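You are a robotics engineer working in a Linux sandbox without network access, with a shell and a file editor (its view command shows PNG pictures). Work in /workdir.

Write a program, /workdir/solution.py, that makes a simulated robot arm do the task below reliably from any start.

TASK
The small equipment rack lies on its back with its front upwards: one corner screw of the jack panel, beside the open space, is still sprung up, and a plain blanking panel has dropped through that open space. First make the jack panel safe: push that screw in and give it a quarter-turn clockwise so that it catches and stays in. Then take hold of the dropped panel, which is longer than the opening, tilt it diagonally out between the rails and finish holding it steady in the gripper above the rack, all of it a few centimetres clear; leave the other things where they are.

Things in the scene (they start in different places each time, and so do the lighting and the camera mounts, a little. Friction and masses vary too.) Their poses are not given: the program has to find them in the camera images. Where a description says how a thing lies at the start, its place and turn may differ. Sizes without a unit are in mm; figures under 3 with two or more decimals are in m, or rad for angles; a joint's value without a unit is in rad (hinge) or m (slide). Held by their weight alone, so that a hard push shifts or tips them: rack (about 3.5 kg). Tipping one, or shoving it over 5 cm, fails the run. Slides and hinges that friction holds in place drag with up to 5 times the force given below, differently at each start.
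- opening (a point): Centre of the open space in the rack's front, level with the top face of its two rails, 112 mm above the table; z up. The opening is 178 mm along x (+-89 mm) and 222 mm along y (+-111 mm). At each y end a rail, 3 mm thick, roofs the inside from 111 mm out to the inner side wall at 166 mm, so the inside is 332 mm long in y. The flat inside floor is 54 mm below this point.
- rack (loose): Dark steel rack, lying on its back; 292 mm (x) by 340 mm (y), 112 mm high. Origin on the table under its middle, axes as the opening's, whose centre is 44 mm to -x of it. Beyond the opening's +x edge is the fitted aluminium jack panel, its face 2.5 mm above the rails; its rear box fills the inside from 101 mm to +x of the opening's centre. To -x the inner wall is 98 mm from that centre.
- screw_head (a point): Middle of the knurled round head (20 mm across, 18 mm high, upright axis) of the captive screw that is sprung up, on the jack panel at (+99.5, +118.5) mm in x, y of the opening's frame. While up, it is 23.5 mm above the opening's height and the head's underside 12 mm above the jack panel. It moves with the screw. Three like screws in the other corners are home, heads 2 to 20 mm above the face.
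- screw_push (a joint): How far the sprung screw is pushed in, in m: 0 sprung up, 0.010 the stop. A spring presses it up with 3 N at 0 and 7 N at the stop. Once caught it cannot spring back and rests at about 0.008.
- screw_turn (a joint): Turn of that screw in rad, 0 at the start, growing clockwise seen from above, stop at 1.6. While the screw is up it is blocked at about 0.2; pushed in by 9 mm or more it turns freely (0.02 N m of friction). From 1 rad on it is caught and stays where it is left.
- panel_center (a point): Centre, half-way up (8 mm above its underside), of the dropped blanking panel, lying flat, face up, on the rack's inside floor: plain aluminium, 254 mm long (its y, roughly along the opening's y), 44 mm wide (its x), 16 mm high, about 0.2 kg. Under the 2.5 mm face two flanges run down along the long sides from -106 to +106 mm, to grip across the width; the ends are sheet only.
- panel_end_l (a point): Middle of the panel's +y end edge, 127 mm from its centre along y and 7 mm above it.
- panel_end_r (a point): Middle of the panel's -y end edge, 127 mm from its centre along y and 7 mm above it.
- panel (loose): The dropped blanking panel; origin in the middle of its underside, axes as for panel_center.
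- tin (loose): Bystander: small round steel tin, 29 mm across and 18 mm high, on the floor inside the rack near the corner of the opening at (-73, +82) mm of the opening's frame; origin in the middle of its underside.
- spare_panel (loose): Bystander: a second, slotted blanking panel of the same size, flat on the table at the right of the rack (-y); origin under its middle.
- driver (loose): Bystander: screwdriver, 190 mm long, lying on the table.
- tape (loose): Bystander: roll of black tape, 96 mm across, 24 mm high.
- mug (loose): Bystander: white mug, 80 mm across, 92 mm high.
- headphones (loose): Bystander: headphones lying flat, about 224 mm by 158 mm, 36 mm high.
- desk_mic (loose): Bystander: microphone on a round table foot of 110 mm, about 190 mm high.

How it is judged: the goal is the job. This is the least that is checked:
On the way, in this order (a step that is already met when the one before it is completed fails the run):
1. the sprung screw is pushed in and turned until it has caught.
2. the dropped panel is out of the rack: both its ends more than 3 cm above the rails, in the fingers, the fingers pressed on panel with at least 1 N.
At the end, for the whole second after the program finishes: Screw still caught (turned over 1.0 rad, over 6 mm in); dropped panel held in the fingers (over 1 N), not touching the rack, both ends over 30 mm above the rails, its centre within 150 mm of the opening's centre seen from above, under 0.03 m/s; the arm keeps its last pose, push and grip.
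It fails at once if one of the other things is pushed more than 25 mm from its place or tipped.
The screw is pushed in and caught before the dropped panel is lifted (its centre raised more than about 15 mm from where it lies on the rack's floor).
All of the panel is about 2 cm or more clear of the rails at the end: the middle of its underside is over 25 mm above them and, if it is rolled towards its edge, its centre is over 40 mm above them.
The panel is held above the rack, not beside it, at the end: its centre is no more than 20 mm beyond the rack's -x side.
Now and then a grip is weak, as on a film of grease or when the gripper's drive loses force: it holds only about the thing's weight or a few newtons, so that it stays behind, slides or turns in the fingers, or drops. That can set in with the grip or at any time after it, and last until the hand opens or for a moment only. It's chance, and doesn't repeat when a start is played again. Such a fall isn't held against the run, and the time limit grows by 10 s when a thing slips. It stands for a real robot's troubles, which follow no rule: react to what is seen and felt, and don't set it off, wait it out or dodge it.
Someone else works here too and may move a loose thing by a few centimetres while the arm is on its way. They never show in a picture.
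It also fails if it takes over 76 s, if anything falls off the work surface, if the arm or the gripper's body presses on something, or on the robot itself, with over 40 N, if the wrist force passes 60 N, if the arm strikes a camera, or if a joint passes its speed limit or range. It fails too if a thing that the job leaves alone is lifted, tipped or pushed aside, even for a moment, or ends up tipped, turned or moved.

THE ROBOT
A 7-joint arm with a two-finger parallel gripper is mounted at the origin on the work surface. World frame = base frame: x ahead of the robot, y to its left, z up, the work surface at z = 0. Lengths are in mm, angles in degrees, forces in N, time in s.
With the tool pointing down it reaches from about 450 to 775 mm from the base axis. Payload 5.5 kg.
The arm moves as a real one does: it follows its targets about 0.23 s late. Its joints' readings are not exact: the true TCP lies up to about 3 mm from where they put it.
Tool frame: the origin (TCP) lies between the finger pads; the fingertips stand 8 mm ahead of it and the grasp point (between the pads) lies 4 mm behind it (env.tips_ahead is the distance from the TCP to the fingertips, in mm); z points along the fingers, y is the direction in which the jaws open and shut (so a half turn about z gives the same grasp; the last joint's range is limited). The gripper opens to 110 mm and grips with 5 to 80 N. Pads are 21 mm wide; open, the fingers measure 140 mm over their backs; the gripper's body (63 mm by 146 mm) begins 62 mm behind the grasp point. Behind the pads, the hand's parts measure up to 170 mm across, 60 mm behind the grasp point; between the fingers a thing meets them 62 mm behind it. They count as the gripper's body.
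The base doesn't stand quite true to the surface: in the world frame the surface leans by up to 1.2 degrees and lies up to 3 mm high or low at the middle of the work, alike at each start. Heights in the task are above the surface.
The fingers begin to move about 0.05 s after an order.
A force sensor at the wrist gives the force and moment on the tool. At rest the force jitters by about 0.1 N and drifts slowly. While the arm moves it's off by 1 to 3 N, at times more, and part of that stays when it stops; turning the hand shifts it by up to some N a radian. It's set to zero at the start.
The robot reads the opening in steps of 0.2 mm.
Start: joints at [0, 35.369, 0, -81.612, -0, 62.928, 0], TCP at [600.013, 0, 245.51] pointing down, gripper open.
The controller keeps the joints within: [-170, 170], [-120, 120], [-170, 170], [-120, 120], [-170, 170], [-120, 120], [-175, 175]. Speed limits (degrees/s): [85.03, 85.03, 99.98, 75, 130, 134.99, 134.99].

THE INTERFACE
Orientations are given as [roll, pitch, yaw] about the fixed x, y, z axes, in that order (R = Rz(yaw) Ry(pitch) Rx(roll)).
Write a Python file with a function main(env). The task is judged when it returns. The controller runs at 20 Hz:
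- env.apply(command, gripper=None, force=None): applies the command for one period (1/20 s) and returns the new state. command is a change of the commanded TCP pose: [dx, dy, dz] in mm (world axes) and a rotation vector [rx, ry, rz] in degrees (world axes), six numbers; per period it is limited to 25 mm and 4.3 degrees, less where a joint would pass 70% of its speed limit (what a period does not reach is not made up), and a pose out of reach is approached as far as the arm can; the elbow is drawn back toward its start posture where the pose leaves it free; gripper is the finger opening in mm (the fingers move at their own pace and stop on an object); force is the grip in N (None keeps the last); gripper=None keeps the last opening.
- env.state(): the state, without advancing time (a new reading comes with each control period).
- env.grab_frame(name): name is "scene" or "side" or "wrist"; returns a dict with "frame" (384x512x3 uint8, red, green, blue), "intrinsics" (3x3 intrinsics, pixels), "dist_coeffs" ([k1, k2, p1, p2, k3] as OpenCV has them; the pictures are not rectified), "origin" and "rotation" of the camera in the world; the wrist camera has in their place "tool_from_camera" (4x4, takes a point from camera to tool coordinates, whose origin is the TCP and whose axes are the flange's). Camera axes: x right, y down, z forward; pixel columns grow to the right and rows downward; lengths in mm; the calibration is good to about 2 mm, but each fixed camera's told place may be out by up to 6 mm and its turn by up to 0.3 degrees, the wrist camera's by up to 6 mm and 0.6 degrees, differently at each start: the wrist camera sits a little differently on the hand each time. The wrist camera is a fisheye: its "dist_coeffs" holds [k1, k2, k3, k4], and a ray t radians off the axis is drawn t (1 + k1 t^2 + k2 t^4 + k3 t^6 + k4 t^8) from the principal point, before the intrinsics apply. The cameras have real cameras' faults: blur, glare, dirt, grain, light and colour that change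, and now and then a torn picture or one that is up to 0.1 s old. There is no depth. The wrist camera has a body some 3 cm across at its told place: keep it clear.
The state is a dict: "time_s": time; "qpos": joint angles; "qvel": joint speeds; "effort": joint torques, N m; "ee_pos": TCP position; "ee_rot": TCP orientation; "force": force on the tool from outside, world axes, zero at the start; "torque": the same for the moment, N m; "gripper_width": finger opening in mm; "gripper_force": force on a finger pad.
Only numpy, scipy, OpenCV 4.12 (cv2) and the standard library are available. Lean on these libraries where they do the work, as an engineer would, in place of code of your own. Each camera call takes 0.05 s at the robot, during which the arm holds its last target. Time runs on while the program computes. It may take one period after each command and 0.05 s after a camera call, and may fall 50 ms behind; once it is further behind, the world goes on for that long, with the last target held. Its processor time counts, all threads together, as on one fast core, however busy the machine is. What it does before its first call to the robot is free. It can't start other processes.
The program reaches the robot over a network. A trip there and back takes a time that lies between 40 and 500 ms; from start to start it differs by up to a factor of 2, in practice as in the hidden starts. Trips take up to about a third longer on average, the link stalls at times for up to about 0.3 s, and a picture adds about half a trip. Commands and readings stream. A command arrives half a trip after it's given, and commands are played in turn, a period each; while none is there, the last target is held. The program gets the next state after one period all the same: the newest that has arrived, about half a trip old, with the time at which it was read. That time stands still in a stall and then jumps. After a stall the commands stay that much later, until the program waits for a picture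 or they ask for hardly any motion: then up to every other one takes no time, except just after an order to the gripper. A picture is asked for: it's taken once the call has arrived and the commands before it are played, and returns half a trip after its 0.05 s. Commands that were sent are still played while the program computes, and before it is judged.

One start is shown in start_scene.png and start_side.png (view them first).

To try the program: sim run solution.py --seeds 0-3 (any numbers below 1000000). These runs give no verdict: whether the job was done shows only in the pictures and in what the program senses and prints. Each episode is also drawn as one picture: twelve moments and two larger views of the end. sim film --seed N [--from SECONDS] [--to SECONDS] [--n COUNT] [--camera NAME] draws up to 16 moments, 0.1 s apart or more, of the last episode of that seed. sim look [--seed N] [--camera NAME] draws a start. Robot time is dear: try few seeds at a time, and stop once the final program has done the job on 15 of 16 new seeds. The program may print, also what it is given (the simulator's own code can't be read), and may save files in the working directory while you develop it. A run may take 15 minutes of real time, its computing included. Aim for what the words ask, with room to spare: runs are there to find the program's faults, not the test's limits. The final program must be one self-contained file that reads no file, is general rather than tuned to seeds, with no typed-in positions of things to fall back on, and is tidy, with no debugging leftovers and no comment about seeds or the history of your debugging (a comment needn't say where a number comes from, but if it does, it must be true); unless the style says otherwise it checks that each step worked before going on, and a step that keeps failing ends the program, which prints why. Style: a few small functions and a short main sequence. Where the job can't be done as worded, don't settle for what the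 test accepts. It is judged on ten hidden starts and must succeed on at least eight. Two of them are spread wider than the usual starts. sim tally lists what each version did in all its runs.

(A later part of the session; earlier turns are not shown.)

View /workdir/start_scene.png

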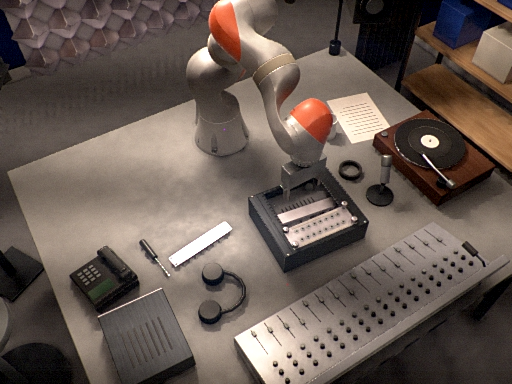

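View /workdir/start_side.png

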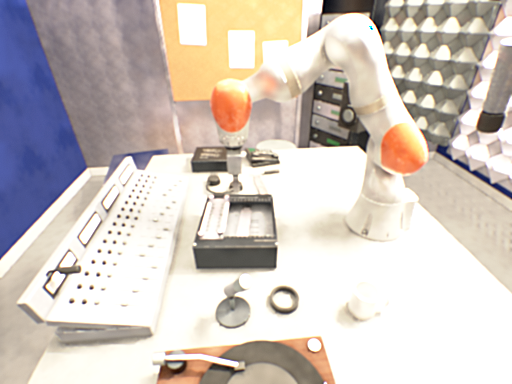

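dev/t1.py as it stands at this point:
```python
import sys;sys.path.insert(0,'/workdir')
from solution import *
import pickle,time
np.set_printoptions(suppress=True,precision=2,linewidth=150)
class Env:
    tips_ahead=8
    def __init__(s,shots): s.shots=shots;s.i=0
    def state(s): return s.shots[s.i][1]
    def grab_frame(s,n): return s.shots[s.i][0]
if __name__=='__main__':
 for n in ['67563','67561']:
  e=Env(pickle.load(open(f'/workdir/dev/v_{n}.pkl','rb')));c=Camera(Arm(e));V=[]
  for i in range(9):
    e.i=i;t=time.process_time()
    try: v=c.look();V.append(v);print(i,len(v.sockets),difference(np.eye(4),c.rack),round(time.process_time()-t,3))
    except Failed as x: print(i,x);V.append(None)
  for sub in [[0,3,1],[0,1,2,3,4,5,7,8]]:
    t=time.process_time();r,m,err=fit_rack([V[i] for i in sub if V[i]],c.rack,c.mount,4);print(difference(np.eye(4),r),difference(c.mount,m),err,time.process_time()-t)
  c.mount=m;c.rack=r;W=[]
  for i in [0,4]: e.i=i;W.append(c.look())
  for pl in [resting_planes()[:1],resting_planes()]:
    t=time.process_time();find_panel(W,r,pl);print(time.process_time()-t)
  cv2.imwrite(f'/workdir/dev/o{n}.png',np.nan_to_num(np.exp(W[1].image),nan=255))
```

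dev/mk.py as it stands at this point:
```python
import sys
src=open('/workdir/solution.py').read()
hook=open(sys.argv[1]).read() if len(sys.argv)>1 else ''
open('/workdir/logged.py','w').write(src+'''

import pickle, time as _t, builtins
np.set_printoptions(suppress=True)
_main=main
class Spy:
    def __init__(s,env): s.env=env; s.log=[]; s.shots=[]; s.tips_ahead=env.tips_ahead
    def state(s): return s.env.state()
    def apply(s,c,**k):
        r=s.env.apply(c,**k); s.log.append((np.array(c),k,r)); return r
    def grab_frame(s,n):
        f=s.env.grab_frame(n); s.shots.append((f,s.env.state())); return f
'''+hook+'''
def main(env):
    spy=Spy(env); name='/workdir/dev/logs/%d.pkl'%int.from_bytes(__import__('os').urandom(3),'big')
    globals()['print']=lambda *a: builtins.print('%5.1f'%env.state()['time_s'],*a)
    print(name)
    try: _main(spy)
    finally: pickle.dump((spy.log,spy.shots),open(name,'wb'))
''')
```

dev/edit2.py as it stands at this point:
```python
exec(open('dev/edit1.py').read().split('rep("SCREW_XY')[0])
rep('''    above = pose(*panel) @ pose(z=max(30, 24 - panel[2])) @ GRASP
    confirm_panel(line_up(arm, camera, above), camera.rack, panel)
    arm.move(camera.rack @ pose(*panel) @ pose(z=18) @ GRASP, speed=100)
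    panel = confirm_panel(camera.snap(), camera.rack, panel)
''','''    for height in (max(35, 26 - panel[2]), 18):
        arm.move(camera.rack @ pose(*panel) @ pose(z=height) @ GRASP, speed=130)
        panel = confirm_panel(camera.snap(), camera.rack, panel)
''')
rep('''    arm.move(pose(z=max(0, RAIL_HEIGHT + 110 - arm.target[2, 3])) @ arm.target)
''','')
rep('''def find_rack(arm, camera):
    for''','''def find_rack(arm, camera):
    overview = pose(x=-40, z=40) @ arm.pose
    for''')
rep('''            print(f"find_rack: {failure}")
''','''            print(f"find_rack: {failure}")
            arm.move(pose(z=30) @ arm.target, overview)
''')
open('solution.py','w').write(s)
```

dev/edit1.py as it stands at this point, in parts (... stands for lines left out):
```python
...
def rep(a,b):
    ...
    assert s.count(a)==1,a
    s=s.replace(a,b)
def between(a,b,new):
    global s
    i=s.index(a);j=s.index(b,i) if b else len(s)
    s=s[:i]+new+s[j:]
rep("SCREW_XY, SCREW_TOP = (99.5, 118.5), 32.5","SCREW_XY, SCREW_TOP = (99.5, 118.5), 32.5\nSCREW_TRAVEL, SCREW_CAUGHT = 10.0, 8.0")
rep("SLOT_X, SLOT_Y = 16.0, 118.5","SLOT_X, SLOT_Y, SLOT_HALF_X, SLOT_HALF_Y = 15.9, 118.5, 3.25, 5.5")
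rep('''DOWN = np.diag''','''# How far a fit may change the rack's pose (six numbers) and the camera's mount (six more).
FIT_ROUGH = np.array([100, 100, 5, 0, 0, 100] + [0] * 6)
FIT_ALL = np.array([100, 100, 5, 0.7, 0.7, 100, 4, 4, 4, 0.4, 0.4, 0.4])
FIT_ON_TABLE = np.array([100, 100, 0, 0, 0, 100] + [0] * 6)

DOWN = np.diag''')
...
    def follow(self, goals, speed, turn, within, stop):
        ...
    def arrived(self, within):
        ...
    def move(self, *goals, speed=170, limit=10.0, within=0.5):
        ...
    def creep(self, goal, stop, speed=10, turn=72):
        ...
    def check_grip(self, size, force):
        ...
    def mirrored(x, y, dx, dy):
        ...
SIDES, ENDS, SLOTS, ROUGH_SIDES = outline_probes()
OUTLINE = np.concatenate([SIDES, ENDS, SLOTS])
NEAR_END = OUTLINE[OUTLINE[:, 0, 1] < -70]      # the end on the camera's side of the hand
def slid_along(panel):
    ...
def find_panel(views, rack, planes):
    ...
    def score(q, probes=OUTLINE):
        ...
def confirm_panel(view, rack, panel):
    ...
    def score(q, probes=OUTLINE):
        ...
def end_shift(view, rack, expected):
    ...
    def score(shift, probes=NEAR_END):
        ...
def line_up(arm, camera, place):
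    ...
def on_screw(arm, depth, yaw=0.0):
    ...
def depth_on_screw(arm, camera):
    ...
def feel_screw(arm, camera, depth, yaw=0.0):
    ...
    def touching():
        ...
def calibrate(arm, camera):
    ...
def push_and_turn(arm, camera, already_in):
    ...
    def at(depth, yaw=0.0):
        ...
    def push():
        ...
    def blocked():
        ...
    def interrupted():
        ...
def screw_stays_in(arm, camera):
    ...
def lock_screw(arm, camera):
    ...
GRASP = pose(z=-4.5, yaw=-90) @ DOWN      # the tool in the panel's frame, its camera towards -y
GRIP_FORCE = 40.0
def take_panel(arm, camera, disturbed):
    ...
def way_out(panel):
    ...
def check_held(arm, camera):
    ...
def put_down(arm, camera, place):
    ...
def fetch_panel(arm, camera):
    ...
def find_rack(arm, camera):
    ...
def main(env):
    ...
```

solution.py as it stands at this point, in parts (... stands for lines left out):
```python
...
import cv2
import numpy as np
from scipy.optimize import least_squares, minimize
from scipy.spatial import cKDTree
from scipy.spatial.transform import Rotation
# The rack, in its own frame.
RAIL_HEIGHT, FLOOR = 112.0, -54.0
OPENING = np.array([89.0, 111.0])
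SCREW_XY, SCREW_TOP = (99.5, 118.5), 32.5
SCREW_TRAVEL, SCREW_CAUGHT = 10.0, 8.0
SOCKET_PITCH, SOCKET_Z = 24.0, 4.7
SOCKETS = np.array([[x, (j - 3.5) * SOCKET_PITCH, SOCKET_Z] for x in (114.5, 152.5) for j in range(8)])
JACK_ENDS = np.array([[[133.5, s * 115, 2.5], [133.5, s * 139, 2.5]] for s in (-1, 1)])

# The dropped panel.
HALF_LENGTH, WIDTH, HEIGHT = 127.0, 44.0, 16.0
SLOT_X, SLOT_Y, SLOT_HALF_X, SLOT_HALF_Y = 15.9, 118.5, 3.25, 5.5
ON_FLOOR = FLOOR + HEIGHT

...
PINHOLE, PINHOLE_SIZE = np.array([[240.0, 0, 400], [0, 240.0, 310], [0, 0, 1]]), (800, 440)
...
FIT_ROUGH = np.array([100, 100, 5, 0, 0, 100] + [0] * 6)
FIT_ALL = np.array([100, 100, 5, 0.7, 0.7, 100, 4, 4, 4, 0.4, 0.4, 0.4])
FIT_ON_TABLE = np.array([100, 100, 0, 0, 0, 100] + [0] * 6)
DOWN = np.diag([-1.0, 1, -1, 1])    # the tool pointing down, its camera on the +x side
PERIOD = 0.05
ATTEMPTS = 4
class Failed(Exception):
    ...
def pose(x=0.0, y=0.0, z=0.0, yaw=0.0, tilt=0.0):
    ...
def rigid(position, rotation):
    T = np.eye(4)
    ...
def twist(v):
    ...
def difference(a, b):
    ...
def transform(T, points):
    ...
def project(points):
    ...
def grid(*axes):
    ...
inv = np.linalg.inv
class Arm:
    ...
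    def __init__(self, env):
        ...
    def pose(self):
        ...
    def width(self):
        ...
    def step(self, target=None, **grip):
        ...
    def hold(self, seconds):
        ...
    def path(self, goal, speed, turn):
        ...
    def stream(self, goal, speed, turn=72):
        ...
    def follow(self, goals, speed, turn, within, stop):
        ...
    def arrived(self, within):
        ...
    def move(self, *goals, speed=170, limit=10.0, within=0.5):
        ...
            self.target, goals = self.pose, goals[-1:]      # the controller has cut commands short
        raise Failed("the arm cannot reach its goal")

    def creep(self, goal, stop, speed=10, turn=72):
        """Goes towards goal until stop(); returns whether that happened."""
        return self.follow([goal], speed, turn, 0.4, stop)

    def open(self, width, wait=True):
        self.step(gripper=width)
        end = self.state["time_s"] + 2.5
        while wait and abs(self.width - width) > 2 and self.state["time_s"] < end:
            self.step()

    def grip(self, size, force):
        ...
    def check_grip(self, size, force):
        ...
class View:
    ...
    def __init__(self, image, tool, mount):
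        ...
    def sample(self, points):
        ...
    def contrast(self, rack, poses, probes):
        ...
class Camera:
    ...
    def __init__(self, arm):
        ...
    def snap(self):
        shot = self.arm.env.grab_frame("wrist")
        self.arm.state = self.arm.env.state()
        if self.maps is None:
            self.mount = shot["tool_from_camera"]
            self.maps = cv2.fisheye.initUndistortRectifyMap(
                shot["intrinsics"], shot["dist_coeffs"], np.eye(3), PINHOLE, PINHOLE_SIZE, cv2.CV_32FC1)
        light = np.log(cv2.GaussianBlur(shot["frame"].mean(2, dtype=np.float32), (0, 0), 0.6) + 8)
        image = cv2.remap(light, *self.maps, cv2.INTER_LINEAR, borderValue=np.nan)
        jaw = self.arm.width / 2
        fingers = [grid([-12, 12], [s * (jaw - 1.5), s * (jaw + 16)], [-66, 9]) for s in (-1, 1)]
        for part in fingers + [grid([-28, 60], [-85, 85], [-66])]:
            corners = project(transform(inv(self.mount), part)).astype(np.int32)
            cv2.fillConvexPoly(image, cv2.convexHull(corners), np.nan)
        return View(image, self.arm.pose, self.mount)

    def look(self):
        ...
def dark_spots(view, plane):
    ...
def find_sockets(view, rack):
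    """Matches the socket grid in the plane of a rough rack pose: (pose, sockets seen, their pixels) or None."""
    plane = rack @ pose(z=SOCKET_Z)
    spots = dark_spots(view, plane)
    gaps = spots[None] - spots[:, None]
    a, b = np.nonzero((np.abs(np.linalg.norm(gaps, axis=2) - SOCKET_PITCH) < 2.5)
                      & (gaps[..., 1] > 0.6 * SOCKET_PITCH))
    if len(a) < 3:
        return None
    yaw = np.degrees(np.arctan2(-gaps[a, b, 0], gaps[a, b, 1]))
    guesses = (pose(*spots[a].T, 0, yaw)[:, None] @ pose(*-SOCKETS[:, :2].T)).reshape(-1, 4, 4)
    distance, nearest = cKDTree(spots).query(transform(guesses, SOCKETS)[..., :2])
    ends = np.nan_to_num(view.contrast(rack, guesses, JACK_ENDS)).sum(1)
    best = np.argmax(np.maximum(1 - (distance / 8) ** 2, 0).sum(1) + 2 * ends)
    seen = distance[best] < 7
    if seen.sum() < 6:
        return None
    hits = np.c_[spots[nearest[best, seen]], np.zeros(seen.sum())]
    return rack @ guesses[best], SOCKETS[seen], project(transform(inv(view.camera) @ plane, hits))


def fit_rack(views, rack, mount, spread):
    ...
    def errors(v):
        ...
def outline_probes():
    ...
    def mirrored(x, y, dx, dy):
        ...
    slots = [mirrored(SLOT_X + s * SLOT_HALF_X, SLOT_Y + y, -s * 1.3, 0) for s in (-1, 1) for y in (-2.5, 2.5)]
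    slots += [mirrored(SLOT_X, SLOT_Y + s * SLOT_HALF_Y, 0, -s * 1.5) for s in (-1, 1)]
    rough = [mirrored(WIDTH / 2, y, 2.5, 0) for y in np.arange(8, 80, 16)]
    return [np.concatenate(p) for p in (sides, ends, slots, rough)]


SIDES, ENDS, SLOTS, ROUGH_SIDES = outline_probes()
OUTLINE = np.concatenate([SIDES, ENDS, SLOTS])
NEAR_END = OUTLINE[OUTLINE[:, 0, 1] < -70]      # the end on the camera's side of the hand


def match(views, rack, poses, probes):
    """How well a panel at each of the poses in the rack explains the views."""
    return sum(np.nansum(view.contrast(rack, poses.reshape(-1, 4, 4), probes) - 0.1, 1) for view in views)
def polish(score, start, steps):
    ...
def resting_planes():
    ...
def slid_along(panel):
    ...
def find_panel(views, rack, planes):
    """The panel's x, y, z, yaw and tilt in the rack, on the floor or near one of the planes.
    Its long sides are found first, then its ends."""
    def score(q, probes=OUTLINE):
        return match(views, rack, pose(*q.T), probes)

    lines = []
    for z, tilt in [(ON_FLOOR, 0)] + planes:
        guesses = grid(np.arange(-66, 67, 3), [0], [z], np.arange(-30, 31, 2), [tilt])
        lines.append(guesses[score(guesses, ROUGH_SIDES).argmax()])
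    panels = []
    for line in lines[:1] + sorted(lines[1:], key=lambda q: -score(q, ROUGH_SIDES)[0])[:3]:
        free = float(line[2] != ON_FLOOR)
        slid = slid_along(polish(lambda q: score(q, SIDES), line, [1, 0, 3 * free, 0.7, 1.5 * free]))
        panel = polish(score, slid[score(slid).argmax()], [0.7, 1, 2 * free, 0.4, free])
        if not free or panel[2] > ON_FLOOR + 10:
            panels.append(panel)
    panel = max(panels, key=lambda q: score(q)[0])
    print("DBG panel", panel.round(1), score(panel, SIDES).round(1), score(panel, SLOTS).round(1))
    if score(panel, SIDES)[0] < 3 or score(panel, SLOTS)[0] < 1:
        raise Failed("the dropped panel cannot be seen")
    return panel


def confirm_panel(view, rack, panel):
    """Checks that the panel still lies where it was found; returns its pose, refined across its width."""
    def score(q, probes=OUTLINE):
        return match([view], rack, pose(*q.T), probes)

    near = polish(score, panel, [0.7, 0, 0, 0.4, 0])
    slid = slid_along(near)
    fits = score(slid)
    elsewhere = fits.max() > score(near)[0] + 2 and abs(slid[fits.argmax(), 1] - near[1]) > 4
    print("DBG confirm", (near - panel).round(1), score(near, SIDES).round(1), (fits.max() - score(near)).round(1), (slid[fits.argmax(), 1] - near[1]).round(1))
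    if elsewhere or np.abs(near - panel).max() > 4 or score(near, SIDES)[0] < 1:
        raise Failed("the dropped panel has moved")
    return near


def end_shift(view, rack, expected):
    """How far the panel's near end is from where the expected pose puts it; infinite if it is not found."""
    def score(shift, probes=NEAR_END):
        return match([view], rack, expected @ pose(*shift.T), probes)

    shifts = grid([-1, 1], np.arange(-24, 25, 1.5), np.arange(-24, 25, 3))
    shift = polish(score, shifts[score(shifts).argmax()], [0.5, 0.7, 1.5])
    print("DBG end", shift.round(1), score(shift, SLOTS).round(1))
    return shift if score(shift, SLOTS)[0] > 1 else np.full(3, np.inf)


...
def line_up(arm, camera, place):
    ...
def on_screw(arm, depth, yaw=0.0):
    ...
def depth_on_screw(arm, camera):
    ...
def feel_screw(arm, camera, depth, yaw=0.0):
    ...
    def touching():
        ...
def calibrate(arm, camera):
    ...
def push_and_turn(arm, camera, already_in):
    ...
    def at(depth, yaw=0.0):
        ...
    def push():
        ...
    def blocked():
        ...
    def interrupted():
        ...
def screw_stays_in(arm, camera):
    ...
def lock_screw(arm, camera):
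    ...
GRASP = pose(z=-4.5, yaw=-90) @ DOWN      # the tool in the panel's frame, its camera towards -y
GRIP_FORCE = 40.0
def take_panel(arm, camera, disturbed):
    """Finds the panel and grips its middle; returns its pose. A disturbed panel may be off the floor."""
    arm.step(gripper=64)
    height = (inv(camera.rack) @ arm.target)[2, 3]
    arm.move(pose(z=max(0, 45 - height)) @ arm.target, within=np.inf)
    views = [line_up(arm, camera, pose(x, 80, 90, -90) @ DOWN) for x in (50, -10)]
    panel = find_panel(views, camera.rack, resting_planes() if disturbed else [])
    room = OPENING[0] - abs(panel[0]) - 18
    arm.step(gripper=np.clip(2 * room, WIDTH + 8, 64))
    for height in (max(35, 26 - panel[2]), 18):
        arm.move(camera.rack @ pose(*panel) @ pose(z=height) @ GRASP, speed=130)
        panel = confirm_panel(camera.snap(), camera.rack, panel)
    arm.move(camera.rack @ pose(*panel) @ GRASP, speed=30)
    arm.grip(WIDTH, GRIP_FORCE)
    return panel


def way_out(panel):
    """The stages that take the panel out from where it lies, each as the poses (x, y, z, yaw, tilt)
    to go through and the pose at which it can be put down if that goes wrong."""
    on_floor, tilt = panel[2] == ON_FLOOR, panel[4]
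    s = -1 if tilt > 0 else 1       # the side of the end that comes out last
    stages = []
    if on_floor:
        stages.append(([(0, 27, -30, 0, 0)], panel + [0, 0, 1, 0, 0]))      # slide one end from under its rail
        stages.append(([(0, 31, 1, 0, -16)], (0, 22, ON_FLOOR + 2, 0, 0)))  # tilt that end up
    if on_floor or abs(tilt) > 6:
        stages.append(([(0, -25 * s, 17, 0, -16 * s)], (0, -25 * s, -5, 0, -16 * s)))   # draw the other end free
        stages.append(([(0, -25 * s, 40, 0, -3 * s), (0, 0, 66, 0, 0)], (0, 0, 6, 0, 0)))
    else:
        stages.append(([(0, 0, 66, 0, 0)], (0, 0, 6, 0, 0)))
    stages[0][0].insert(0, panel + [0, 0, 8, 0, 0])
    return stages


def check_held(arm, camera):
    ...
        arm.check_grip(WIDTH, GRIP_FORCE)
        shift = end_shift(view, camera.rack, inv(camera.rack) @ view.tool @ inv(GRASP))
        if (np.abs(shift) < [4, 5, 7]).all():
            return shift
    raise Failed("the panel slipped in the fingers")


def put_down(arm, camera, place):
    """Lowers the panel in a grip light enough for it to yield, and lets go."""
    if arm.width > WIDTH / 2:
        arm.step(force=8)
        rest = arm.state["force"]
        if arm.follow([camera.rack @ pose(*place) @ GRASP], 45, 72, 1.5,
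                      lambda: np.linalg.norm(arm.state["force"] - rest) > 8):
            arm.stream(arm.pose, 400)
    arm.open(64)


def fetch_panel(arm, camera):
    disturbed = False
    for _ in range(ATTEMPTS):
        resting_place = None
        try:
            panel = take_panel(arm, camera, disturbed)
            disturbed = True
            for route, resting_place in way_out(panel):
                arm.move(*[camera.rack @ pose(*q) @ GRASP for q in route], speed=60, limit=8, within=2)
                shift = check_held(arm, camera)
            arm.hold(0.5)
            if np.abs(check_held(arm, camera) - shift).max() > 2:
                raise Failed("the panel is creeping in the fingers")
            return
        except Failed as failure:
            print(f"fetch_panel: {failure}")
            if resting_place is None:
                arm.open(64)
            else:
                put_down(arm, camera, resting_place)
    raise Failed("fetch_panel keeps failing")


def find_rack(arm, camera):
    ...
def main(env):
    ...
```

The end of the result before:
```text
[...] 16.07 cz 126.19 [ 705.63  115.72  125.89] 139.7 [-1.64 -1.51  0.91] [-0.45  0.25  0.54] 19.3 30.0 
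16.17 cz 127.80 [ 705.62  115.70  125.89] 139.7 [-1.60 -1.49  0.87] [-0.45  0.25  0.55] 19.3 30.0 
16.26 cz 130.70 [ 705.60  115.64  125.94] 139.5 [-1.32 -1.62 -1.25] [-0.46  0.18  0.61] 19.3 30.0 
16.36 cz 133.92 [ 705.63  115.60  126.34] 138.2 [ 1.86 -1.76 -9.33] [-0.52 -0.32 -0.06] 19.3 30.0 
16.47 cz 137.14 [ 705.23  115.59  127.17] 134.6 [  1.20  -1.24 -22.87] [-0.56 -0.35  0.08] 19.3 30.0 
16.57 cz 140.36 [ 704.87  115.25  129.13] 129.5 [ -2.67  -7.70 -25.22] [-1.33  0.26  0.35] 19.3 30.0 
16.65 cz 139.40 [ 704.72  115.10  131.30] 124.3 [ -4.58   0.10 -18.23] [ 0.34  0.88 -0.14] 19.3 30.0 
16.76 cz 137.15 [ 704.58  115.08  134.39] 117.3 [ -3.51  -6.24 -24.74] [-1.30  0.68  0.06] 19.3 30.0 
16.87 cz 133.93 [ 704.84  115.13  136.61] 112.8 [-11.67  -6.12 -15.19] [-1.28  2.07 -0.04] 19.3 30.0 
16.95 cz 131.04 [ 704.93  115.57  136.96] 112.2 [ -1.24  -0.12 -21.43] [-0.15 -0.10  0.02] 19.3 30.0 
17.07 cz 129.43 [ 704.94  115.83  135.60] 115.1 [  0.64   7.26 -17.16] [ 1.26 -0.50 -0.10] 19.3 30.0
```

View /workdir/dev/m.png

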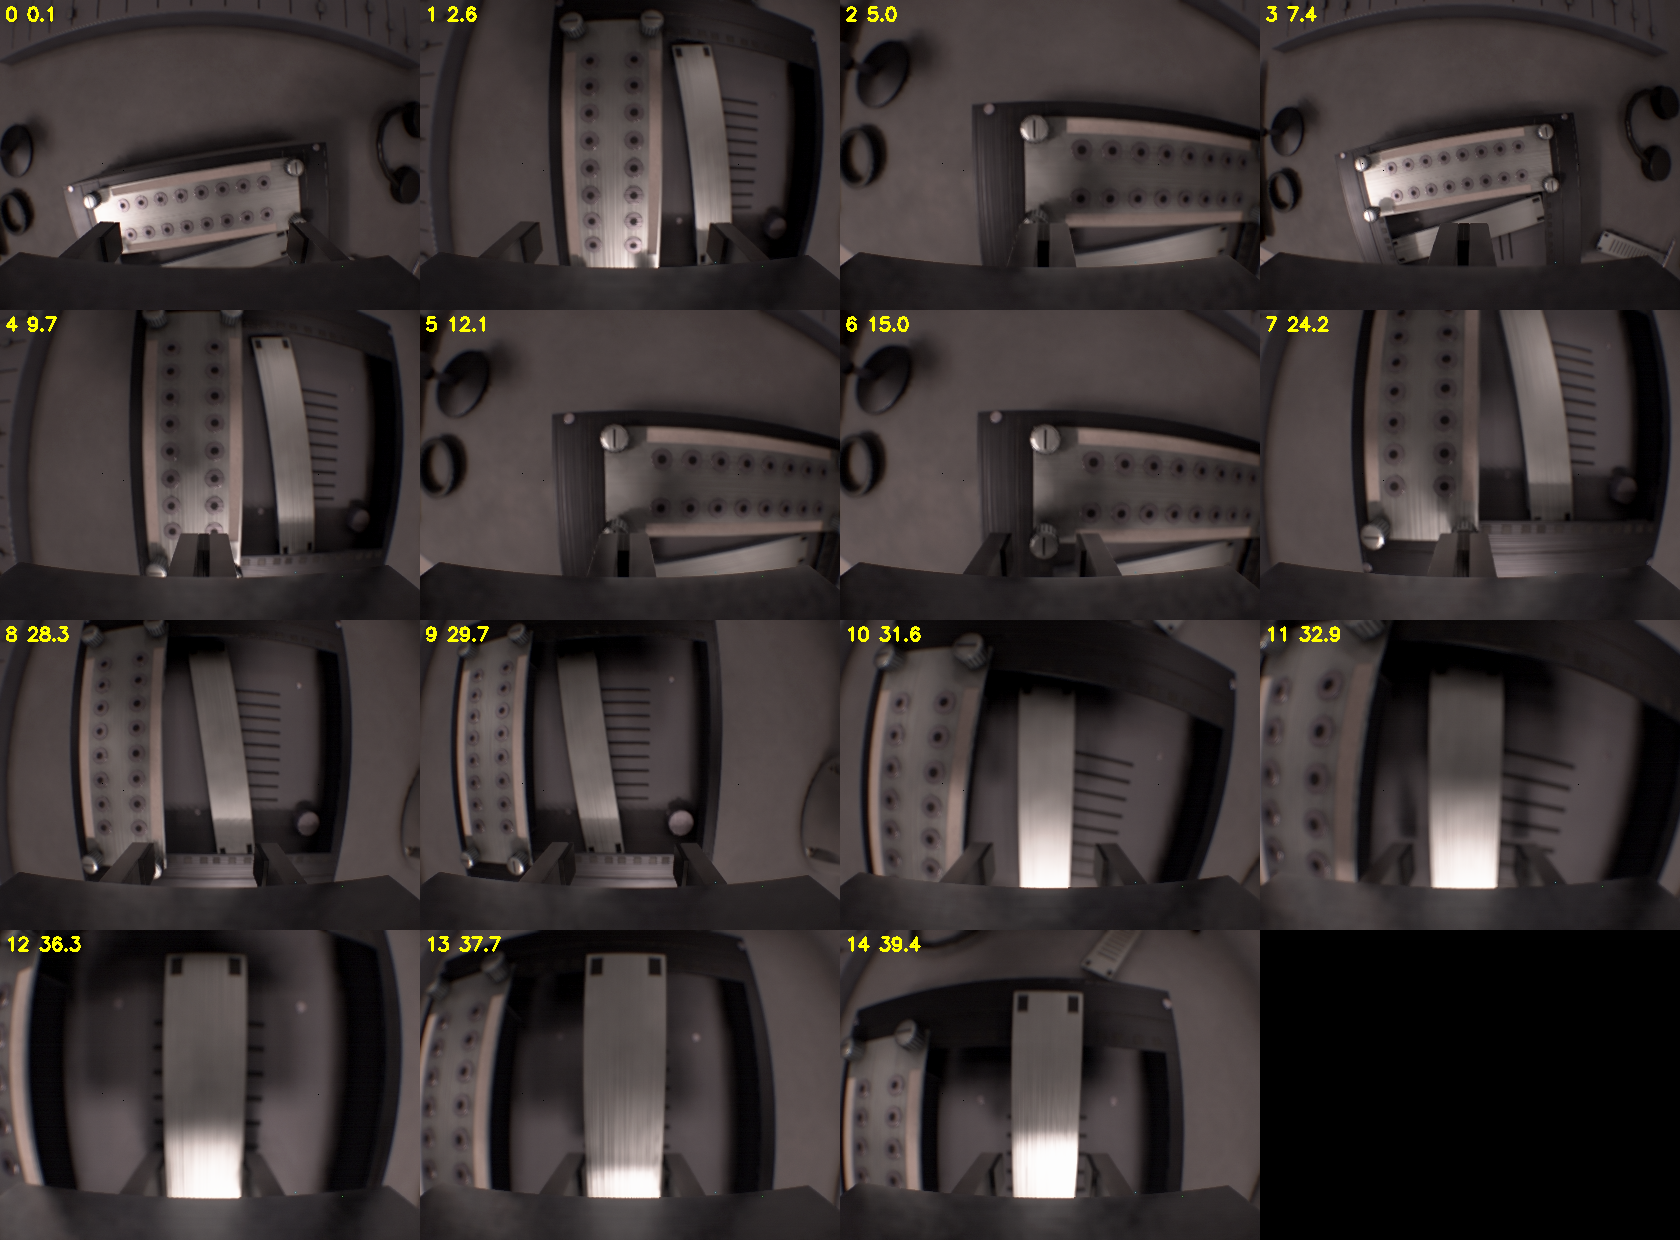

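```bash
cd /workdir/dev; cat > t3.py <<'E'
from t1 import *
import glob
for fn in sys.argv[1:] or sorted(glob.glob('logs/*.pkl')):
  log,shots=pickle.load(open(fn,'rb'))
  e=Env(shots);c=Camera(Arm(e));print(fn)
  for i in range(min(len(shots),7)):
    e.i=i
    try: v=c.look();print('  ',i,len(v.sockets),difference(np.eye(4),c.rack)[[0,1,2,5]],v.contrast(c.rack,pose(0,np.array([-24,0,24.])),JACK_ENDS).ravel())
    except Failed as x: print(i,x)
E
python3 t3.py
```

```text
logs/11938118.pkl
   0 14 [459.64 -32.91 105.1    9.32] [-0.15 -0.33  0.18  0.84  0.77 -0.74]
   1 16 [447.91 -14.63 105.06   9.33] [ nan 0.78 0.82  nan 0.14  nan]
   2 16 [454.16  -8.62 105.31   9.34] [-0.48 -0.6   0.8   0.73  0.11 -0.51]
   3 16 [455.99  -9.56 105.49   9.34] [ 0.24 -0.24  0.79  0.75 -0.07 -0.38]
   4 16 [447.51 -14.62 105.02   9.36] [ nan  nan  nan  nan 0.04  nan]
   5 16 [454.22  -8.59 105.43   9.37] [-0.41 -0.6   0.8   0.73  0.16 -0.53]
   6 16 [453.94  -8.48 105.36   9.29] [-0.42 -0.65  0.8   0.69  0.12 -0.5 ]
logs/13490778.pkl
   0 16 [573.81 -18.58 109.7    7.06] [ 0.19  0.01  0.77  0.76  0.16 -0.19]
   1 16 [572.77 -16.1  109.12   7.05] [  nan -0.     nan   nan  0.02   nan]
   2 16 [573.02 -19.29 107.57   7.12] [ 0.17 -0.15  0.75  0.73  0.1  -0.45]
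   3 16 [573.01 -19.54 107.49   7.12] [-0.08 -0.45  0.75  0.72  0.1  -0.48]
   4 16 [572.97 -19.55 107.67   7.09] [-0.31 -0.46  0.76  0.71  0.15 -0.5 ]
   5 16 [572.92 -16.68 110.13   7.12] [ nan 0.06 0.78  nan 0.15  nan]
   6 16 [572.7  -17.18 111.29   7.16] [ nan 0.17 0.77  nan 0.34  nan]
logs/13772915.pkl
   0 16 [522.93  91.8  105.63  -7.74] [0.27 0.   0.69 0.41 0.15 0.13]
   1 16 [521.72  96.48 105.61  -7.69] [  nan -0.02   nan   nan  0.14   nan]
   2 16 [519.73  93.44 106.73  -7.75] [-0.29 -0.3   0.71  0.65  0.2  -0.43]
   3 16 [519.73  93.51 106.79  -7.79] [-0.37 -0.25  0.71  0.63  0.25 -0.43]
   4 14 [520.97  96.16 105.16  -7.68] [  nan -0.33   nan  0.61   nan   nan]
   5 16 [521.36  95.7  105.55  -7.63] [ nan  nan 0.75  nan 0.12  nan]
   6 16 [521.31  94.87 105.24  -7.56] [  nan -0.01  0.76  0.7  -0.02   nan]
logs/13772923.pkl
   0 13 [445.26 -54.65 109.37 -11.28] [-0.03  0.17  0.76  0.68  0.22 -0.14]
   1 16 [449.73 -59.65 109.31 -11.27] [ nan 0.25  nan 0.74 0.3   nan]
   2 16 [445.78 -55.25 108.9  -11.17] [-0.35  0.41  0.74  0.6   0.28 -0.29]
   3 16 [445.71 -55.24 109.06 -11.26] [-0.49  0.21  0.74  0.76  0.33 -0.59]
   4 13 [449.18 -59.91 108.85 -11.16] [  nan -0.19   nan  0.7    nan   nan]
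   5 16 [449.6  -59.94 109.84 -11.18] [ nan  nan 0.78  nan 0.26  nan]
   6 16 [449.57 -60.28 110.19 -11.15] [ nan 0.4  0.75 0.75 0.26  nan]
logs/13773071.pkl
   0 16 [518.9   15.45 110.65  -3.43] [-0.28 -0.22  0.78  0.79 -0.04 -0.14]
   1 16 [515.65  13.65 109.7   -3.48] [  nan -0.15   nan   nan -0.09   nan]
   2 16 [517.59  15.32 108.95  -3.44] [ 0.38 -0.13  0.78  0.79  0.17 -0.37]
   3 16 [517.51  15.27 109.    -3.49] [ 0.24 -0.11  0.78  0.79  0.17 -0.34]
   4 12 [514.81  13.45 109.52  -3.49] [  nan -0.32   nan  0.71   nan   nan]
   5 16 [515.48  13.07 110.53  -3.45] [  nan   nan  0.75   nan -0.04   nan]
   6 16 [515.55  12.66 110.88  -3.47] [  nan -0.22  0.77  0.69  0.13   nan]
logs/3778815.pkl
   0 16 [554.76 -34.49 109.15  11.07] [0.04 0.25 0.78 0.78 0.12 0.13]
   1 16 [554.82 -36.56 108.48  11.03] [ nan 0.2   nan  nan 0.16  nan]
   2 16 [554.32 -33.71 109.09  11.04] [-0.26 -0.06  0.78  0.76  0.15 -0.05]
   3 16 [554.28 -33.72 109.23  11.01] [-0.26  0.07  0.77  0.76  0.17 -0.01]
   4 13 [554.67 -37.1  107.87  11.08] [ nan 0.36  nan 0.8   nan  nan]
   5 16 [554.72 -36.7  108.75  11.02] [ nan  nan 0.77  nan 0.31  nan]
   6 16 [554.83 -36.88 109.02  11.  ] [ nan 0.31 0.78 0.78 0.35  nan]
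logs/6262310.pkl
   0 16 [592.96  11.74 109.22  -7.85] [ 0.12 -0.01  0.8   0.81  0.09 -0.31]
   1 16 [592.48  11.69 108.24  -7.96] [  nan -0.11   nan   nan -0.08   nan]
   2 16 [591.44  14.13 109.38  -8.02] [ 0.07 -0.19  0.8   0.81  0.03  0.04]
   3 16 [591.34  14.3  109.58  -8.06] [-0.1   0.19  0.79  0.82  0.11 -0.58]
logs/6322526.pkl
   0 16 [588.09 -20.44 112.11   3.54] [0.2  0.26 0.72 0.74 0.1  0.13]
   1 16 [584.13 -19.88 111.68   3.53] [ nan 0.15  nan  nan 0.25  nan]
   2 16 [587.28 -20.34 111.     3.61] [0.02 0.52 0.74 0.65 0.19 0.04]
   3 16 [587.21 -20.17 111.16   3.51] [-0.46  0.43  0.77  0.7   0.27 -0.15]
   4 12 [583.43 -20.35 111.42   3.56] [ nan 0.05  nan 0.76  nan  nan]
   5 16 [584.18 -20.27 112.19   3.54] [ nan  nan  nan  nan 0.07  nan]
   6 16 [584.27 -20.66 112.6    3.58] [ nan 0.11 0.75 0.74 0.09  nan]
```

```bash
cd /workdir; cat > dev/edit3.py <<'E'
exec(open('dev/edit1.py').read().split('rep("SCREW_XY')[0])
rep("JACK_ENDS = np.array([[[133.5, s * 115, 2.5], [133.5, s * 139, 2.5]] for s in (-1, 1)])",
"JACK_ENDS = np.array([[[x, s * 115, 2.5], [x, s * 139, 2.5]] for s in (-1, 1) for x in (124, 133.5, 143)])")
between("    def open(self","    def grip(",'''    def open(self, width):
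        self.step(gripper=width)
        end = self.state["time_s"] + 2.5
        while abs(self.width - width) > 2:
            if self.state["time_s"] > end:
                raise Failed("the fingers do not open")
            self.step()

''')
between("        jaw = self.arm.width / 2","            corners =",'''        jaw, margin = self.arm.width / 2, 6 if self.freedom is FIT_ROUGH else 1.5
        fingers = [grid([-10.5 - margin, 10.5 + margin], [s * (jaw - margin), s * (jaw + 15 + margin)], [-66, 8])
                   for s in (-1, 1)]
        for part in fingers + [grid([-26 - margin, 60], [-85, 85], [-66])]:
''')
between("    ends = np.nan_to_num(view","    seen =",'''    # The grid also fits nearly as well one socket along: the plate's ends and the last pose settle that.
    ends = np.fmax(view.contrast(rack, guesses, JACK_ENDS), 0).mean(1)
    unmoved = np.linalg.norm(guesses[:, :2, 3], axis=1) < 10
    best = np.argmax(np.maximum(1 - (distance / 8) ** 2, 0).sum(1) + 3 * ends + 0.7 * unmoved)
''')
rep("OUTLINE = np.concatenate([SIDES, ENDS, SLOTS])","END_MARKS = np.concatenate([ENDS, SLOTS])\nOUTLINE = np.concatenate([SIDES, END_MARKS])")
rep("slid[score(slid).argmax()]","slid[score(slid, END_MARKS).argmax()]")
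between("    def score(q, probes=OUTLINE):\n        return match([view], rack, pose(*q.T)","def end_shift",'''    def score(q, probes=SIDES):
        return match([view], rack, pose(*q.T), probes)

    near = polish(score, panel, [0.7, 0, 0, 0.4, 0])
    slid = slid_along(near)
    ends = score(slid, END_MARKS)
    elsewhere = ends.max() > 2.5 and abs(slid[ends.argmax(), 1] - near[1]) > 5
    print("DBG confirm", (near - panel).round(1), score(near).round(1), ends.max().round(1), (slid[ends.argmax(), 1] - near[1]).round(1))
    if elsewhere or np.abs(near - panel).max() > 4 or score(near)[0] < 2:
        raise Failed("the dropped panel has moved")
    return near


''')
rep('''    arm.step(gripper=64)
    height = (inv(camera.rack) @ arm.target)[2, 3]
    arm.move(pose(z=max(0, 45 - height)) @ arm.target, within=np.inf)
''','''    height = (inv(camera.rack) @ arm.target)[2, 3]
    arm.move(pose(z=max(0, 45 - height)) @ arm.target, within=np.inf)
    arm.step(gripper=64)
''')
rep("[(0, 27, -30, 0, 0)]","[(0, 28, -30, 0, 0)]")
rep("[4, 5, 7]","[4, 6, 7]")
between("def put_down","def fetch_panel",'''def put_down(arm, camera, place):
    """Lowers the panel to its place. The fingers stop short of where they would land on it if it has
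    fallen out, and go on only if they still have it, in a grip light enough for it to yield."""
    goal = camera.rack @ pose(*place) @ GRASP
    short = pose(z=np.clip(arm.target[2, 3] - goal[2, 3], 0, HEIGHT)) @ goal
    rest = arm.state["force"]

    def trouble():
        return abs(arm.width - WIDTH) > 4 or np.linalg.norm(arm.state["force"] - rest) > 8

    if not trouble() and not arm.follow([short], 50, 72, 1, trouble):
        arm.step(force=10)
        arm.creep(goal, trouble, speed=15)
    arm.stream(arm.pose, 400)


''')
rep('''            if resting_place is None:
                arm.open(64)
            else:
                put_down(arm, camera, resting_place)
''','''            if resting_place is not None:
                put_down(arm, camera, resting_place)
            arm.open(WIDTH + 12)
''')
open('solution.py','w').write(s)
E
python3 dev/edit3.py; cd dev; python3 t3.py logs/11938118.pkl logs/13772923.pkl; cd ..
cat > dev/inj.sh <<'F'
mkhook(){ cat > dev/hook.py <<E
_ap=Spy.apply
def apply(s,c,**k):
    if k.get('force')==$1 and not hasattr(s,'n'): s.n=0
    if hasattr(s,'n'):
        s.n+=1
        if s.n>$2 and 'gripper' in k: s.n=10**6
        if s.n==$2: k=dict(k,gripper=$4); print('INJECT')
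        if s.n==$2+$3: k=dict(k,gripper=0)
    return _ap(s,c,**k)
Spy.apply=apply
E
python3 dev/mk.py dev/hook.py; cp logged.py $5; }
F
. dev/inj.sh; mkhook 40 82 4 52 inj_a.py; mkhook 40 60 1 46 inj_c.py; mkhook 30 85 4 24 inj_d.py
sim run inj_a.py --seeds 5; sim run inj_c.py --seeds 7; sim run inj_d.py --seeds 8
```

```text
logs/11938118.pkl
   0 16 [455.69  -9.21 104.83   9.31] [ 0.04  0.19 -0.03   nan   nan -0.16  0.78  0.77  0.77   nan   nan  0.71 -0.28 -0.21 -0.17   nan   nan -0.23]
   1 16 [447.91 -14.63 105.07   9.33] [ nan  nan  nan  nan  nan  nan 0.81 0.82 0.83  nan  nan  nan 0.04 0.14 0.07  nan  nan  nan]
   2 16 [454.16  -8.62 105.3    9.34] [-0.52 -0.48 -0.35 -0.62 -0.6  -0.51  0.78  0.8   0.78  0.72  0.73  0.73  0.07  0.11  0.19 -0.52 -0.51 -0.59]
   3 16 [455.99  -9.56 105.49   9.34] [ 0.32  0.24  0.41 -0.28 -0.24 -0.3   0.78  0.79  0.77  0.74  0.75  0.75 -0.16 -0.07 -0.04 -0.46 -0.38 -0.39]
   4 14 [447.49 -14.55 105.25   9.36] [  nan   nan   nan   nan   nan   nan   nan   nan   nan   nan   nan   nan -0.06  0.05  0.08   nan   nan   nan]
   5 16 [454.21  -8.59 105.42   9.37] [-0.45 -0.41 -0.52 -0.62 -0.59 -0.51  0.78  0.8   0.8   0.73  0.73  0.72  0.09  0.15  0.2  -0.52 -0.53 -0.56]
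   6 16 [453.94  -8.49 105.36   9.29] [-0.46 -0.42 -0.59 -0.58 -0.65 -0.45  0.79  0.8   0.8   0.62  0.69  0.68  0.19  0.12  0.21 -0.46 -0.5  -0.56]
logs/13772923.pkl
   0 12 [445.27 -54.71 109.46 -11.27] [-0.17 -0.05 -0.06  0.48  0.17 -0.11  0.75  0.76  0.75  0.53  0.68  0.71   nan  0.22  0.2  -0.15 -0.14 -0.23]
   1 16 [449.73 -59.64 109.3  -11.27] [ nan  nan  nan 0.41 0.25 0.17  nan  nan  nan  nan  nan  nan 0.31 0.3  0.26  nan  nan  nan]
   2 16 [445.78 -55.25 108.9  -11.17] [-0.36 -0.35 -0.36  0.62  0.41  0.11  0.74  0.74  0.73  0.36  0.6   0.65  0.26  0.28  0.31 -0.36 -0.28 -0.29]
   3 16 [445.73 -55.2  109.04 -11.28] [-0.46 -0.49 -0.49  0.54  0.21  0.06  0.73  0.74  0.73  0.61  0.76  0.78  0.25  0.33  0.33 -0.53 -0.6  -0.57]
   4 13 [449.18 -59.91 108.85 -11.16] [  nan   nan   nan   nan -0.19 -0.29   nan   nan   nan   nan   nan  0.72   nan   nan   nan   nan   nan   nan]
   5 16 [449.65 -59.98 109.72 -11.18] [ nan  nan  nan  nan  nan  nan 0.78 0.78 0.76  nan  nan  nan 0.28 0.26 0.24  nan  nan  nan]
   6 16 [449.57 -60.29 110.18 -11.15] [ nan  nan  nan 0.49 0.4  0.31 0.76 0.75 0.73  nan  nan  nan 0.21 0.26 0.27  nan  nan  nan]
seed 5: ran (47.8 s, 0.28 s of it while the program computed)
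  peaks (forces smoothed over 0.04 s; joint_speed as a share of its limit): {'wrist_N': 19.77, 'joint_speed': 0.52}
  printed:
      0.0 /workdir/dev/logs/5622777.pkl
      5.0 DBG calibrated 0.1 [ 5.32  1.79 -0.3  -0.12  0.3  -0.57] [448.92  -9.03 105.76  -0.15   0.22   9.92]
      6.6 DBG touch -2.1696131985318914
     15.4 DBG turned 10.7 92.6 13.0 True
     19.0 DBG feel None
     19.5 The screw is locked.
     22.5 DBG panel [ 31.8   6.  -38.    9.    0. ] [35.4] [15.3]
     24.4 DBG confirm [-0.1  0.   0.   0.   0. ] [12.3] 3.5 4.9
     25.8 DBG confirm [-0.5  0.   0.   0.   0. ] [10.4] 3.8 -1.0
     29.4 DBG end [-0.6 -2.9 -0.1] [7.9]
     30.7 DBG end [-0.5 -2.9 -0.3] [8.2]
     31.4 INJECT
     32.4 fetch_panel: the fingers are 0 mm apart instead of 44 mm
     37.1 DBG panel [  0.1  -0.1 -19.2  -0.8 -10.3] [39.6] [25.5]
     39.1 DBG confirm [-0.4  0.   0.   0.1  0. ] [12.6] 10.6 -2.0
     40.3 DBG confirm [-0.3  0.   0.   0.1  0. ] [11.6] 10.6 -2.0
     43.6 DBG end [-0.7 -1.2  1.4] [8.3]
     45.7 DBG end [-0.7 -2.8 -0.8] [8.5]
     46.4 DBG end [-0.7 -2.4 -0.3] [8.5]
     46.4 The panel is held above the rack.
seed 5 drawn, picture: /workdir/pics/film_14_5.png
1 run
seed 7: ran (48.16 s, 0.27 s of it while the program computed)
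  peaks (forces smoothed over 0.04 s; joint_speed as a share of its limit): {'wrist_N': 21.23, 'joint_speed': 0.52}
  printed:
      0.0 /workdir/dev/logs/8451571.pkl
      4.6 DBG calibrated 0.13 [ 1.72 -1.57  0.08 -0.12 -0.08 -0.19] [553.53 -35.76 109.23  -0.1    0.31  11.23]
      6.6 DBG touch 0.9499724903063225
     15.4 DBG turned 10.7 92.9 11.1 True
     18.7 DBG feel None
     19.2 The screw is locked.
     22.4 DBG panel [ -4.5 -10.  -38.   -1.3   0. ] [35.9] [18.6]
     24.4 DBG confirm [-0.2  0.   0.  -0.2  0. ] [13.7] 0.5 7.0
     25.7 DBG confirm [-0.6  0.   0.   0.2  0. ] [10.9] 1.0 3.0
     29.1 DBG end [-0.3 -1.8 -0.2] [7.6]
     30.1 INJECT
     30.5 fetch_panel: the fingers are 6 mm apart instead of 44 mm
     34.9 DBG panel [ -1.5  27.  -38.   -1.3   0. ] [32.6] [13.6]
     36.6 DBG confirm [-0.5  0.   0.   0.   0. ] [13.6] 9.4 -1.0
     38.0 DBG confirm [-0.4  0.   0.  -0.   0. ] [11.4] 9.2 -1.0
     40.7 DBG end [-0.2 -1.7 -0.3] [7.6]
     42.0 DBG end [-0.2 -1.9 -0.4] [7.8]
     44.0 DBG end [-0.2 -1.6 -0.4] [8.]
     46.1 DBG end [-0.1 -1.9 -0.8] [8.1]
     46.8 DBG end [-0.1 -1.9 -0.8] [8.1]
     46.8 The panel is held above the rack.
seed 7 drawn, picture: /workdir/pics/film_15_7.png
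1 run
seed 8: ran (50.7 s, 0.05 s of it while the program computed)
  peaks (forces smoothed over 0.04 s; joint_speed as a share of its limit): {'wrist_N': 17.36, 'joint_speed': 0.52}
  printed:
      0.0 /workdir/dev/logs/1519055.pkl
      5.1 DBG calibrated 0.12 [-0.65 -1.58 -0.22 -0.32  0.32 -0.75] [592.01  10.94 109.14  -0.02   0.2   -7.21]
      7.1 DBG touch 1.5778377491660933
     13.7 INJECT
     13.9 DBG turned 10.8 40.2 -0.0 False
     17.6 DBG feel None
     18.1 lock_screw: the screw slipped in the fingers
     29.1 DBG turned 11.0 54.8 10.9 True
     33.0 DBG feel None
     33.5 The screw is locked.
     36.5 DBG panel [  1.6 -10.9 -38.   11.9   0. ] [36.8] [22.1]
     38.4 DBG confirm [ 0.   0.   0.  -0.1  0. ] [13.5] 0.3 2.9
     39.8 DBG confirm [-0.2  0.   0.  -0.1  0. ] [11.8] 0.7 1.0
     43.4 DBG end [ 0.2 -1.3  1. ] [7.3]
     44.7 DBG end [ 0.4 -2.4 -0.7] [7.7]
     46.4 DBG end [ 0.4 -1.6  0. ] [7.9]
     48.6 DBG end [ 0.3 -1.7  0.2] [8.1]
     49.3 DBG end [ 0.3 -1.9 -0.3] [8.1]
     49.3 The panel is held above the rack.
seed 8 drawn, picture: /workdir/pics/film_16_8.png
1 run
```

```bash
cd /workdir; sed -i 's/near\[1\]) > 5$/near[1]) > 10/' solution.py; grep -n "elsewhere =" solution.py; python3 dev/mk.py; sim run logged.py --seeds 9-16 | grep -v "drawn"
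```

```text
388:    elsewhere = ends.max() > 2.5 and abs(slid[ends.argmax(), 1] - near[1]) > 10
seed 9: ran (36.98 s)
  peaks (forces smoothed over 0.04 s; joint_speed as a share of its limit): {'wrist_N': 21.02, 'joint_speed': 0.55}
  printed:
      0.0 /workdir/dev/logs/2161803.pkl
      4.8 DBG calibrated 0.15 [ 1.23  3.41 -0.01 -0.04  0.38 -0.7 ] [549.52  62.99 109.2   -0.18   0.13   1.88]
      6.9 DBG touch 1.942005465288446
     15.9 DBG turned 10.9 92.8 11.4 True
     19.4 DBG feel None
     19.9 The screw is locked.
     23.1 DBG panel [ 13.3   3.9 -38.    1.3   0. ] [28.7] [18.7]
     25.0 DBG confirm [-0.6  0.   0.   0.4  0. ] [9.3] 2.9 0.0
     26.5 DBG confirm [-0.3  0.   0.   0.   0. ] [8.3] 4.6 -1.0
     29.7 DBG end [-0.7 -1.3 -0.5] [6.8]
     31.0 DBG end [-0.6 -1.5 -0.6] [6.9]
     32.8 DBG end [-0.6 -1.2 -0.6] [7.1]
     34.9 DBG end [-0.7 -1.3 -0.7] [7.3]
     35.6 DBG end [-0.7 -1.3 -0.8] [7.4]
     35.6 The panel is held above the rack.
seed 10: ran (38.17 s)
  peaks (forces smoothed over 0.04 s; joint_speed as a share of its limit): {'wrist_N': 20.76, 'joint_speed': 0.48}
  printed:
      0.0 /workdir/dev/logs/7746177.pkl
      5.5 DBG calibrated 0.09 [-2.19 -2.8   0.34  0.28  0.21 -0.23] [461.64 -52.46 104.99  -0.19  -0.01 -10.45]
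      7.1 DBG touch -3.5688230416349427
     16.3 DBG turned 10.7 93.1 11.7 True
     20.0 DBG feel None
     20.5 The screw is locked.
     23.7 DBG panel [ 13.2  -7.2 -38.   -6.6   0. ] [37.7] [26.4]
     25.6 DBG confirm [ 0.5  0.   0.  -0.1  0. ] [13.3] 0.0 -61.6
     27.0 DBG confirm [-0.2  0.   0.  -0.1  0. ] [11.5] 1.5 0.0
     30.7 DBG end [-0.  -2.6 -0.2] [7.6]
     32.1 DBG end [-0.  -2.9 -0.7] [7.9]
     34.0 DBG end [-0.1 -2.6 -0.3] [8.]
     36.1 DBG end [ 0.  -2.9 -1.1] [8.1]
     36.8 DBG end [ 0.  -2.9 -1.1] [8.1]
     36.8 The panel is held above the rack.
seed 11: ran (39.1 s)
  peaks (forces smoothed over 0.04 s; joint_speed as a share of its limit): {'wrist_N': 23.86, 'joint_speed': 0.45}
  printed:
      0.0 /workdir/dev/logs/10282272.pkl
      5.3 DBG calibrated 0.11 [-2.69  1.58 -0.6  -0.38  0.03 -0.54] [ 446.3  -113.42  107.59   -0.31    0.13    5.18]
      7.1 DBG touch -1.490418200571014
     16.5 DBG turned 10.7 92.7 12.3 True
     20.5 DBG feel None
     21.1 The screw is locked.
     24.5 DBG panel [  5.3  10.9 -38.   -4.7   0. ] [33.4] [17.9]
     26.4 DBG confirm [ 0.1  0.   0.  -0.3  0. ] [12.4] 10.5 -1.0
     27.9 DBG confirm [-0.3  0.   0.  -0.   0. ] [11.6] 10.0 -1.0
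     31.2 DBG end [0.2 0.3 1.9] [7.5]
     32.7 DBG end [ 0.3 -1.2 -1. ] [7.9]
     34.5 DBG end [0.3 0.1 0.6] [8.]
     36.9 DBG end [ 0.2 -1.  -1.1] [8.1]
     37.7 DBG end [ 0.2 -1.  -1. ] [8.1]
     37.7 The panel is held above the rack.
seed 12: ran (37.66 s)
  peaks (forces smoothed over 0.04 s; joint_speed as a share of its limit): {'wrist_N': 18.44, 'joint_speed': 0.57}
  printed:
      0.0 /workdir/dev/logs/9062451.pkl
      5.1 DBG calibrated 0.18 [ 3.63  1.1   0.31  0.26  0.04 -0.73] [454.57 110.37 110.05  -0.07   0.13  -4.69]
      7.3 DBG touch 3.1902262700613164
     16.1 DBG turned 10.7 93.1 11.3 True
     19.7 DBG feel None
     20.2 The screw is locked.
     23.3 DBG panel [ 21.6  -0.4 -38.   -1.2   0. ] [36.7] [29.5]
     25.2 DBG confirm [ 0.2  0.   0.  -0.1  0. ] [13.2] 6.2 1.0
     26.6 DBG confirm [-0.4  0.   0.   0.2  0. ] [11.] 7.9 0.0
     30.2 DBG end [ 1.1 -1.3  0.1] [8.1]
     31.6 DBG end [ 1.1 -1.4 -0.1] [8.3]
     33.4 DBG end [ 1.  -1.5 -0.2] [8.4]
     35.5 DBG end [ 1.1 -1.4 -0.3] [8.5]
     36.3 DBG end [ 1.  -1.4 -0.2] [8.5]
     36.3 The panel is held above the rack.
seed 13: ran (39.99 s)
  peaks (forces smoothed over 0.04 s; joint_speed as a share of its limit): {'wrist_N': 20.77, 'joint_speed': 0.48}
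  printed:
      0.0 /workdir/dev/logs/6961952.pkl
      5.1 DBG calibrated 0.13 [ 0.5   2.82 -0.4  -0.33  0.52 -0.52] [481.15 -40.67 111.53  -0.13   0.08 -10.66]
      7.4 DBG touch 3.152556471350124
     16.9 DBG turned 10.7 92.6 12.6 True
     21.0 DBG feel None
     21.8 The screw is locked.
     25.6 DBG panel [  1.5   9.7 -38.  -10.6   0. ] [36.3] [21.4]
     27.6 DBG confirm [-0.1  0.   0.   0.2  0. ] [12.6] 10.4 0.0
     29.1 DBG confirm [-0.4  0.   0.   0.1  0. ] [11.1] 10.3 0.0
     32.3 DBG end [ 0.5  0.  -0.9] [7.8]
     33.8 DBG end [ 0.6 -0.9 -2.5] [8.1]
     35.6 DBG end [ 0.6 -0.6 -2.5] [8.2]
     37.9 DBG end [ 0.6 -1.4 -3.6] [8.4]
     38.6 DBG end [ 0.6 -1.6 -3.7] [8.4]
     38.6 The panel is held above the rack.
seed 14: ran (38.02 s)
  peaks (forces smoothed over 0.04 s; joint_speed as a share of its limit): {'wrist_N': 20.57, 'joint_speed': 0.51}
  printed:
      0.0 /workdir/dev/logs/956767.pkl
      4.7 DBG calibrated 0.14 [-1.73  2.26  0.49  0.12  0.41 -0.49] [529.37 -38.   108.7    0.05   0.15   5.25]
      6.7 DBG touch 1.1667923588504152
     15.7 DBG turned 10.7 92.9 11.6 True
     19.4 DBG feel None
     19.9 The screw is locked.
     23.5 DBG panel [  0.6   3.8 -38.   -2.6   0. ] [34.6] [18.3]
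     25.3 DBG confirm [-0.2  0.   0.  -0.1  0. ] [13.9] 5.4 -1.0
     26.8 DBG confirm [-0.4  0.   0.   0.   0. ] [11.6] 7.8 -1.0
     30.3 DBG end [-0.5 -2.   0.6] [7.2]
     31.8 DBG end [-0.4 -2.   0.2] [7.7]
     33.7 DBG end [-0.4 -2.  -0.3] [7.8]
     35.9 DBG end [-0.5 -2.2 -0.2] [7.9]
     36.7 DBG end [-0.4 -2.3 -0.3] [7.9]
     36.7 The panel is held above the rack.
seed 15: ran (38.79 s)
  peaks (forces smoothed over 0.04 s; joint_speed as a share of its limit): {'wrist_N': 19.31, 'joint_speed': 0.49}
  printed:
      0.0 /workdir/dev/logs/9863782.pkl
      5.0 DBG calibrated 0.14 [ 2.15 -4.85  0.24  0.14 -0.06 -0.14] [534.02 -68.69 111.4   -0.15   0.2   -7.07]
      7.5 DBG touch 2.9105531125373147
     17.2 DBG turned 10.7 93.1 13.4 True
     20.6 DBG feel None
     21.1 The screw is locked.
     24.2 DBG panel [ 10.7  -7.3 -38.  -12.3   0. ] [34.4] [18.8]
     26.2 DBG confirm [0.7 0.  0.  0.1 0. ] [13.3] 1.9 3.9
     27.6 DBG confirm [-0.3  0.   0.  -0.   0. ] [11.7] 3.4 -1.0
     31.2 DBG end [-0.5 -2.8 -0.2] [4.3]
     32.6 DBG end [-0.5 -2.9 -0.6] [6.5]
     34.5 DBG end [-0.5 -2.9 -0.6] [6.4]
     36.7 DBG end [-0.7 -2.2  0.7] [5.4]
     37.4 DBG end [-0.6 -2.2  0.7] [5.4]
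     37.4 The panel is held above the rack.
seed 16: ran (40.55 s)
  peaks (forces smoothed over 0.04 s; joint_speed as a share of its limit): {'wrist_N': 19.89, 'joint_speed': 0.56}
  printed:
      0.0 /workdir/dev/logs/12302699.pkl
      5.4 DBG calibrated 0.14 [-1.12 -0.13 -0.32 -0.13 -0.03 -0.73] [557.37 100.22 109.68  -0.04  -0.09  -8.47]
      7.7 DBG touch 3.5674774689053947
     17.3 DBG turned 10.7 93.0 8.1 True
     20.9 DBG feel None
     21.5 The screw is locked.
     25.0 DBG panel [ 16.5  -8.3 -38.    0.9   0. ] [32.6] [19.]
     27.1 DBG confirm [0.1 0.  0.  0.  0. ] [10.6] 0.2 5.0
     28.7 DBG confirm [-0.2  0.   0.   0.   0. ] [8.8] 0.2 1.0
     32.5 DBG end [ 1.  -2.1  0.2] [6.8]
     34.0 DBG end [ 1.1 -2.3 -0.2] [7.3]
     36.1 DBG end [ 1.2 -2.7 -1.2] [7.4]
     38.4 DBG end [ 1.  -2.2 -0.1] [7.3]
     39.2 DBG end [ 1.  -2.2 -0.2] [7.3]
     39.2 The panel is held above the rack.
8 run
```

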